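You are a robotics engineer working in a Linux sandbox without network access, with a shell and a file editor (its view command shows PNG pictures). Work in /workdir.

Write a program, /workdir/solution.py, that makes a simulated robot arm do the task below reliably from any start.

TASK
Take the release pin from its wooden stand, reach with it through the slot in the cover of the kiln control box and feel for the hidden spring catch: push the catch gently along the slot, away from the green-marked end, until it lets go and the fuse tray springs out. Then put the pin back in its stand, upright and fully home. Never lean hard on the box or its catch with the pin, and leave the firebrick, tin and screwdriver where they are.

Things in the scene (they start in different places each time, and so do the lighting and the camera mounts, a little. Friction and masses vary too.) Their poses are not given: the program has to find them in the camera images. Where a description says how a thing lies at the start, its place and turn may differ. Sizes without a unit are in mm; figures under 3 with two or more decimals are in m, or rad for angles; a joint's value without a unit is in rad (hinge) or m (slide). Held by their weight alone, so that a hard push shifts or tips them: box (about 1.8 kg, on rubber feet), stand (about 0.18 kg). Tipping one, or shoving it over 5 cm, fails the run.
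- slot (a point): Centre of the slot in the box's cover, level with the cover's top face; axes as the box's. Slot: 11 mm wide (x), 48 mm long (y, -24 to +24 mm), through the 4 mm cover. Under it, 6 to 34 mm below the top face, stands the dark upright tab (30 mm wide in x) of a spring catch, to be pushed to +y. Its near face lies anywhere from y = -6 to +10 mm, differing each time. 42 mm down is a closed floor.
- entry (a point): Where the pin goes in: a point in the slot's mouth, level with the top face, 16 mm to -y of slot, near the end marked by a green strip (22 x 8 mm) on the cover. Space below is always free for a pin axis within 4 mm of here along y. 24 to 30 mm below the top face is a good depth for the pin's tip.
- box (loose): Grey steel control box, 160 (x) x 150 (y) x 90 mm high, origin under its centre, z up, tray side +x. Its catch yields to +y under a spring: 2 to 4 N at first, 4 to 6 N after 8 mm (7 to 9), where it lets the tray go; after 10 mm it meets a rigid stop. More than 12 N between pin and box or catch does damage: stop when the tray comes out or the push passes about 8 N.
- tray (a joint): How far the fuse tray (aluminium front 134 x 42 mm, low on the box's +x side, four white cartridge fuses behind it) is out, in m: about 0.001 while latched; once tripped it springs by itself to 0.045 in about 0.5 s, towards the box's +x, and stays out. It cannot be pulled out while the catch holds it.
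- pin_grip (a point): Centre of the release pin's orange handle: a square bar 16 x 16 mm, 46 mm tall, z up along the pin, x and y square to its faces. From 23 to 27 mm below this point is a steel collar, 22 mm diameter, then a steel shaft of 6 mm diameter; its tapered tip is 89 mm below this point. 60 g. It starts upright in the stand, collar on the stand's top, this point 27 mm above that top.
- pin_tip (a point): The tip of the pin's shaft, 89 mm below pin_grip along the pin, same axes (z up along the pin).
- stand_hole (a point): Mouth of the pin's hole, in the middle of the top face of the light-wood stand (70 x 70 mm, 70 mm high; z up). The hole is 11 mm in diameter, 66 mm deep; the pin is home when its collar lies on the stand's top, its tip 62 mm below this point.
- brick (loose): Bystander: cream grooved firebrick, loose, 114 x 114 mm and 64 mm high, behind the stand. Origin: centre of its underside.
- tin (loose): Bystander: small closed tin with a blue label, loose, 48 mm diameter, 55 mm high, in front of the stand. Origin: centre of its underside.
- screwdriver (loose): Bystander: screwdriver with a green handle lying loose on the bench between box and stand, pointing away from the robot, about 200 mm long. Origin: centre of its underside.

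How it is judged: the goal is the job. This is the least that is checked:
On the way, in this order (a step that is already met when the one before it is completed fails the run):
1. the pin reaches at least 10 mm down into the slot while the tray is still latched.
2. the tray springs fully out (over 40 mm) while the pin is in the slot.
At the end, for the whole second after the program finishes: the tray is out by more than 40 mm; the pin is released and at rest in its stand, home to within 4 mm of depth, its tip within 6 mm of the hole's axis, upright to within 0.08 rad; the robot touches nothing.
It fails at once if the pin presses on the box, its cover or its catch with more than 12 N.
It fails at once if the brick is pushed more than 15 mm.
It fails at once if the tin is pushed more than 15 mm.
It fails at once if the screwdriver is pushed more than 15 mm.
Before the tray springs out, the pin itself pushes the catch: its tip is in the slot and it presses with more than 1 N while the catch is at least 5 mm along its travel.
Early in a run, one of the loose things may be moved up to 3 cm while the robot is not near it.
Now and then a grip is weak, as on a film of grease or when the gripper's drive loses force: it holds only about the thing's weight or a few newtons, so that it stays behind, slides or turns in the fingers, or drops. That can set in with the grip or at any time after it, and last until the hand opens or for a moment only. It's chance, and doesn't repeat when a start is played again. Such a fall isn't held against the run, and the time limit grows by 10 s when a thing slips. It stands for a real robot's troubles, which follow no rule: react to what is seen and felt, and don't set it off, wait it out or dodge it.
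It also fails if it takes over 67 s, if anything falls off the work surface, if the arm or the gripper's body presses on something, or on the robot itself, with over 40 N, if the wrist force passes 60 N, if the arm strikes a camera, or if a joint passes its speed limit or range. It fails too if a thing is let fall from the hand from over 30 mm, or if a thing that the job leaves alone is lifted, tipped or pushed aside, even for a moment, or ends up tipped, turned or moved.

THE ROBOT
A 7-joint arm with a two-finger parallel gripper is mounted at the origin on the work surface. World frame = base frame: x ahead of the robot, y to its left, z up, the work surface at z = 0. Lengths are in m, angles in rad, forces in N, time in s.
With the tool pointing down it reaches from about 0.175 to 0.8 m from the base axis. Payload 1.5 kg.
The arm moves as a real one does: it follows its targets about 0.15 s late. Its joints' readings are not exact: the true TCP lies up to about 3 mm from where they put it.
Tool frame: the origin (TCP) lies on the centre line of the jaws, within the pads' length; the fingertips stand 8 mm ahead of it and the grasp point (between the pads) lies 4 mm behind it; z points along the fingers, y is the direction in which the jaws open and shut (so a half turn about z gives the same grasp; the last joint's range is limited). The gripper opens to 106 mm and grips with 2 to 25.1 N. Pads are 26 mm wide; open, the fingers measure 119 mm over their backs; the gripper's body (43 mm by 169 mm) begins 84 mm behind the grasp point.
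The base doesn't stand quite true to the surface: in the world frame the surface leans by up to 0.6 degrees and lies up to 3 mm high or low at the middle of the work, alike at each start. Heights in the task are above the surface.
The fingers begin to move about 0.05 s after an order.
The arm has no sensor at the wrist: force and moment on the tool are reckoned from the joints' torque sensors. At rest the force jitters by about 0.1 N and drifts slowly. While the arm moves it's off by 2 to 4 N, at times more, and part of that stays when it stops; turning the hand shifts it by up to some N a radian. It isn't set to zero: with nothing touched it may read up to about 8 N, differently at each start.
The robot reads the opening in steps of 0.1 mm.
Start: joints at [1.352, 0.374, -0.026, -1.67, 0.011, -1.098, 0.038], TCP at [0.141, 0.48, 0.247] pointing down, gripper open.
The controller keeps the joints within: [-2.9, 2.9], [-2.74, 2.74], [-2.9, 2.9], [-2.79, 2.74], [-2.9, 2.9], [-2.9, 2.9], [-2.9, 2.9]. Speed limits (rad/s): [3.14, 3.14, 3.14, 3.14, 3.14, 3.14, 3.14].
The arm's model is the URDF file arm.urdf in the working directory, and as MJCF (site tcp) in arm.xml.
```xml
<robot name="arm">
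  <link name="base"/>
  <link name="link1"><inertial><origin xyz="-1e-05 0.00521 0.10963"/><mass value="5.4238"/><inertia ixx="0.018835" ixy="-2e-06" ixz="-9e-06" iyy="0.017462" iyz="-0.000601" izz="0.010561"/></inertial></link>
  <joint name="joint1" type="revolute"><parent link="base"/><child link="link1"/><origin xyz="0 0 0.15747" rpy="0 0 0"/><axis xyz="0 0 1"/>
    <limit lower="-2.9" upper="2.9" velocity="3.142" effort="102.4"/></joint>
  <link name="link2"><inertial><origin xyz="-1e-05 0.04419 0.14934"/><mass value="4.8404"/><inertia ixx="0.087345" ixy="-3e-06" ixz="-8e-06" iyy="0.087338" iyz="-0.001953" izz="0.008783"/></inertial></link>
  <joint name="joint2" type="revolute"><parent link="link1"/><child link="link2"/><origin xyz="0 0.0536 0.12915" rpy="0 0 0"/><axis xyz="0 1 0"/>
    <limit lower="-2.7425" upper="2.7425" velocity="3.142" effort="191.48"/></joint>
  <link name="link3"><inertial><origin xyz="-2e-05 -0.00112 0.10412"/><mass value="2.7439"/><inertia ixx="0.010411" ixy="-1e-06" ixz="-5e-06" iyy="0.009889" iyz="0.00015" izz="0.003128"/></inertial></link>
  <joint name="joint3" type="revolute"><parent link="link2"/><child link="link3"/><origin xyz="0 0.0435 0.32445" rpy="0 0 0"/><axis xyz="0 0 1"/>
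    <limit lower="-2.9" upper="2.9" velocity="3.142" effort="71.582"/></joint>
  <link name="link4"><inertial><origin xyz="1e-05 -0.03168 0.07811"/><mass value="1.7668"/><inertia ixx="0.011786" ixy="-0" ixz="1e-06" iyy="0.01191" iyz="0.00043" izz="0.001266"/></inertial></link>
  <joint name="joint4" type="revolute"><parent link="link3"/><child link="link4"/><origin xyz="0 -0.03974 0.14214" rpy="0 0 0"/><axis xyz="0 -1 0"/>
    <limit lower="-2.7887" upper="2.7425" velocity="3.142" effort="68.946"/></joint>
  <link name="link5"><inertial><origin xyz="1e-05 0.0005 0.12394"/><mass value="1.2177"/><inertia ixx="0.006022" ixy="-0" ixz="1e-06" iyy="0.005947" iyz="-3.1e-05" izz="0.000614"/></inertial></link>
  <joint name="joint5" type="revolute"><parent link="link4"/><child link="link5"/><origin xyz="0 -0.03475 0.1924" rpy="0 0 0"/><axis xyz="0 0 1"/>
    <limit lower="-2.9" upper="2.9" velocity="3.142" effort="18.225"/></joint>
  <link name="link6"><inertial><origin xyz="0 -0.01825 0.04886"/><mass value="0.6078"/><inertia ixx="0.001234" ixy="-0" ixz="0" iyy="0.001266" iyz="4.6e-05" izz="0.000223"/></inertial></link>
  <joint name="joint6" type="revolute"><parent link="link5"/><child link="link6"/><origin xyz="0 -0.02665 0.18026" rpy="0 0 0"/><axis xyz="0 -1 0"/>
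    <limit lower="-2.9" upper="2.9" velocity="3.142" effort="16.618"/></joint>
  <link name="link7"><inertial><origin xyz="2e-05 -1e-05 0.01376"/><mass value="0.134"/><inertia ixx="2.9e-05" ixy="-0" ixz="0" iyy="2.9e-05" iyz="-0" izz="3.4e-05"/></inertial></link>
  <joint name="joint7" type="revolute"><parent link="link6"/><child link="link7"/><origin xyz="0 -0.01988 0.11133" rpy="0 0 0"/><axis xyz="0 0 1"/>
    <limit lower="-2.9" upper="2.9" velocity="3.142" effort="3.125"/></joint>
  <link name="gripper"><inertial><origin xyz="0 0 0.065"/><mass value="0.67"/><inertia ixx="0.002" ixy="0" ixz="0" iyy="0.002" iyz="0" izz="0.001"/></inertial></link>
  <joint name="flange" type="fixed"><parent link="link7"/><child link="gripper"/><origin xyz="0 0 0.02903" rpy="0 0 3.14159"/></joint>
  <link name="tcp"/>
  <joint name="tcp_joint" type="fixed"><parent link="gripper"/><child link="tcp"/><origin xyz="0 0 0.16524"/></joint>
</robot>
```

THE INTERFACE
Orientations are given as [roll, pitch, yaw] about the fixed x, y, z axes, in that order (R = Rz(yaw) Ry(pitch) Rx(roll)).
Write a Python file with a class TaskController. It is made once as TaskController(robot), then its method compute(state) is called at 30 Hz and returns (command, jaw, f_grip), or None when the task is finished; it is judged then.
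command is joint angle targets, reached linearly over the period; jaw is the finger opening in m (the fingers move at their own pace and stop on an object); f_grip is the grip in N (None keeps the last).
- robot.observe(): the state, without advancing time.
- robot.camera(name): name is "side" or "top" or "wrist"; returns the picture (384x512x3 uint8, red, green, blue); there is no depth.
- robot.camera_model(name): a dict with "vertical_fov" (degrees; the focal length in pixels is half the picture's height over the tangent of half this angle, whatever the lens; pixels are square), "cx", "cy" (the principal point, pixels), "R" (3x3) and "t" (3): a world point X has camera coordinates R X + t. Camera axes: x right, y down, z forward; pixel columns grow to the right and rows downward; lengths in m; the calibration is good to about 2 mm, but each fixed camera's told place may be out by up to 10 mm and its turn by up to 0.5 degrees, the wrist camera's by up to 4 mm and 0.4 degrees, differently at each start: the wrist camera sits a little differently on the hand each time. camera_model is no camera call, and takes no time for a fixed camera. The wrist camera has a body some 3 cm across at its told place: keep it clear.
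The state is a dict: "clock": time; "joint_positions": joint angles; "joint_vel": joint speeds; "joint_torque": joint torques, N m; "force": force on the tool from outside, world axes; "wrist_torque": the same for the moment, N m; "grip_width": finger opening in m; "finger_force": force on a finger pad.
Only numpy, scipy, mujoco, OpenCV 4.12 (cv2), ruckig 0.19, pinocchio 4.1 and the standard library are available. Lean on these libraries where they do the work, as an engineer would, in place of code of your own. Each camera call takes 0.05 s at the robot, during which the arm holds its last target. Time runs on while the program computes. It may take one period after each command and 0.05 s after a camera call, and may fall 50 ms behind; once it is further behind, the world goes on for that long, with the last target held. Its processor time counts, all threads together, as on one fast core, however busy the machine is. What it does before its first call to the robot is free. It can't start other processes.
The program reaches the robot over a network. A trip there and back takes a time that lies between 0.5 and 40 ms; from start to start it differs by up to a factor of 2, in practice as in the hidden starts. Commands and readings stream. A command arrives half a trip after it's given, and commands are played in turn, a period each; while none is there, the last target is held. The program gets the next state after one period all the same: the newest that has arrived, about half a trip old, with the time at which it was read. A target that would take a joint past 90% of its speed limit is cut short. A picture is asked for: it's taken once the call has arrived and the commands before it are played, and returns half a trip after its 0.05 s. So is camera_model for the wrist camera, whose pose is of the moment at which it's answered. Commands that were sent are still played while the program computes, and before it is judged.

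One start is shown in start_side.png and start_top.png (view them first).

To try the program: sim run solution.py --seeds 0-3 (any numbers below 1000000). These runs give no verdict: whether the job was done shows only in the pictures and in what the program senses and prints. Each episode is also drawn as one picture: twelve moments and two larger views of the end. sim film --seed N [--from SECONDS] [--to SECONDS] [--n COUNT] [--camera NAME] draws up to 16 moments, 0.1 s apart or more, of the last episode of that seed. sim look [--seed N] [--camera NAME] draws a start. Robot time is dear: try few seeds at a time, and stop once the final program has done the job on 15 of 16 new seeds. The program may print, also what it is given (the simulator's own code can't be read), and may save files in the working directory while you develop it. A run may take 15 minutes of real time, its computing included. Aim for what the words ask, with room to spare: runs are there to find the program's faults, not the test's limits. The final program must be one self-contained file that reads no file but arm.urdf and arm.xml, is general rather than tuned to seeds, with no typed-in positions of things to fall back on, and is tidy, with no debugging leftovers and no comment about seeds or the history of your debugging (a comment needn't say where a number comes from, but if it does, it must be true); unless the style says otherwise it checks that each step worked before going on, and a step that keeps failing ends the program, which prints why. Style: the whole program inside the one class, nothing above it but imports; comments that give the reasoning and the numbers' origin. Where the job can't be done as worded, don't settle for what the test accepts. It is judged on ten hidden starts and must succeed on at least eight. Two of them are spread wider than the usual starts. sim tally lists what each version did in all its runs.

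View /workdir/start_side.png

View /workdir/start_top.png

```bash
cd /workdir; ls -la; cat arm.xml; sim --help; nproc; python -V
```

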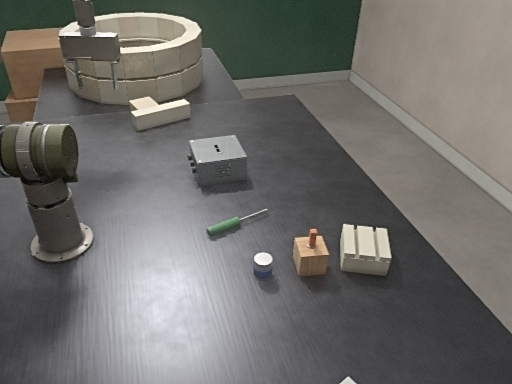

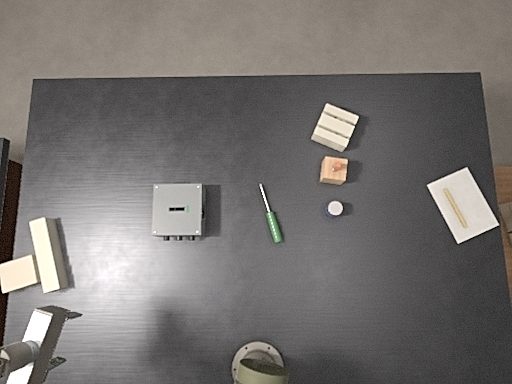

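```text
total 536
drwxr-xr-x  3 agent agent   4096 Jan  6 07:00 .
drwxr-xr-x 23 root  root    4096 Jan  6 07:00 ..
-rw-r--r--  1 agent agent   3473 Jan  1  1970 arm.urdf
-rw-r--r--  1 agent agent   2411 Jan  1  1970 arm.xml
drwxr-xr-x  2 agent agent   4096 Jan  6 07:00 pics
-rw-r--r--  1 agent agent 245560 Jan  1  1970 start_side.png
-rw-r--r--  1 agent agent 279639 Jan  1  1970 start_top.png
<mujoco model="arm">
  <compiler angle="radian" eulerseq="XYZ"/>
  <worldbody>
    <body name="link1" pos="0 0 0.15747" euler="0 0 0">
      <joint name="joint1" axis="0 0 1" range="-2.9 2.9" armature="1.29"/>
      <inertial pos="-1e-05 0.00521 0.10963" mass="5.4238" fullinertia="0.018835 0.017462 0.010561 -2e-06 -9e-06 -0.000601"/>
      <body name="link2" pos="0 0.0536 0.12915" euler="0 0 0">
        <joint name="joint2" axis="0 1 0" range="-2.7425 2.7425" armature="3.12"/>
        <inertial pos="-1e-05 0.04419 0.14934" mass="4.8404" fullinertia="0.087345 0.087338 0.008783 -3e-06 -8e-06 -0.001953"/>
        <body name="link3" pos="0 0.0435 0.32445" euler="0 0 0">
          <joint name="joint3" axis="0 0 1" range="-2.9 2.9" armature="0.628"/>
          <inertial pos="-2e-05 -0.00112 0.10412" mass="2.7439" fullinertia="0.010411 0.009889 0.003128 -1e-06 -5e-06 0.00015"/>
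          <body name="link4" pos="0 -0.03974 0.14214" euler="0 0 0">
            <joint name="joint4" axis="0 -1 0" range="-2.7887 2.7425" armature="0.602"/>
            <inertial pos="1e-05 -0.03168 0.07811" mass="1.7668" fullinertia="0.011786 0.01191 0.001266 -0 1e-06 0.00043"/>
            <body name="link5" pos="0 -0.03475 0.1924" euler="0 0 0">
              <joint name="joint5" axis="0 0 1" range="-2.9 2.9" armature="0.112"/>
              <inertial pos="1e-05 0.0005 0.12394" mass="1.2177" fullinertia="0.006022 0.005947 0.000614 -0 1e-06 -3.1e-05"/>
              <body name="link6" pos="0 -0.02665 0.18026" euler="0 0 0">
                <joint name="joint6" axis="0 -1 0" range="-2.9 2.9" armature="0.106"/>
                <inertial pos="0 -0.01825 0.04886" mass="0.6078" fullinertia="0.001234 0.001266 0.000223 -0 0 4.6e-05"/>
                <body name="link7" pos="0 -0.01988 0.11133" euler="0 0 0">
                  <joint name="joint7" axis="0 0 1" range="-2.9 2.9" armature="0.00628"/>
                  <inertial pos="2e-05 -1e-05 0.01376" mass="0.134" fullinertia="2.9e-05 2.9e-05 3.4e-05 -0 0 -0"/>
                  <body name="gripper" pos="0 0 0.02903" euler="0 0 3.14159">
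                    <inertial pos="0 0 0.065" mass="0.67" diaginertia="0.002 0.002 0.001"/>
                    <site name="tcp" pos="0 0 0.16524"/>
                  </body>
                </body>
              </body>
            </body>
          </body>
        </body>
      </body>
    </body>
  </worldbody>
</mujoco>usage: sim [-h] {run,look,film,tally} ...

positional arguments:
  {run,look,film,tally}

options:
  -h, --help            show this help message and exit
4
Python 3.13.15
```

```bash
cd /workdir; for c in run look film tally; do sim $c --help; done; sim look --seed 1 --camera wrist; for s in 1 2 3 4 5 6; do sim look --seed $s --camera top; done; ls pics
```

```text
usage: sim run [-h] [--seeds SEEDS] [--film] program

positional arguments:
  program

options:
  -h, --help     show this help message and exit
  --seeds SEEDS
  --film
usage: sim look [-h] [--seed SEED] [--camera CAMERA]

options:
  -h, --help       show this help message and exit
  --seed SEED
  --camera CAMERA
usage: sim film [-h] [--seed SEED] [--from START] [--to STOP] [--n N]
                [--camera CAMERA]

options:
  -h, --help       show this help message and exit
  --seed SEED
  --from START
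  --to STOP
  --n N
  --camera CAMERA
usage: sim tally [-h] [program]

positional arguments:
  program

options:
  -h, --help  show this help message and exit
picture: /workdir/pics/look_1.png
picture: /workdir/pics/look_2.png
picture: /workdir/pics/look_3.png
picture: /workdir/pics/look_4.png
picture: /workdir/pics/look_5.png
picture: /workdir/pics/look_6.png
picture: /workdir/pics/look_7.png
look_1.png
look_2.png
look_3.png
look_4.png
look_5.png
look_6.png
look_7.png
```

```bash
cd /workdir; python -c "
import cv2,numpy as np
im=[cv2.imread(f'pics/look_{i}.png') for i in range(1,8)]
print([i.shape for i in im])
cv2.imwrite('m.png',np.vstack([np.hstack(im[1:4]),np.hstack(im[4:7])]))"
```

View /workdir/m.png

View /workdir/pics/look_1.png

```text
[(384, 512, 3), (384, 512, 3), (384, 512, 3), (384, 512, 3), (384, 512, 3), (384, 512, 3), (384, 512, 3)]
```

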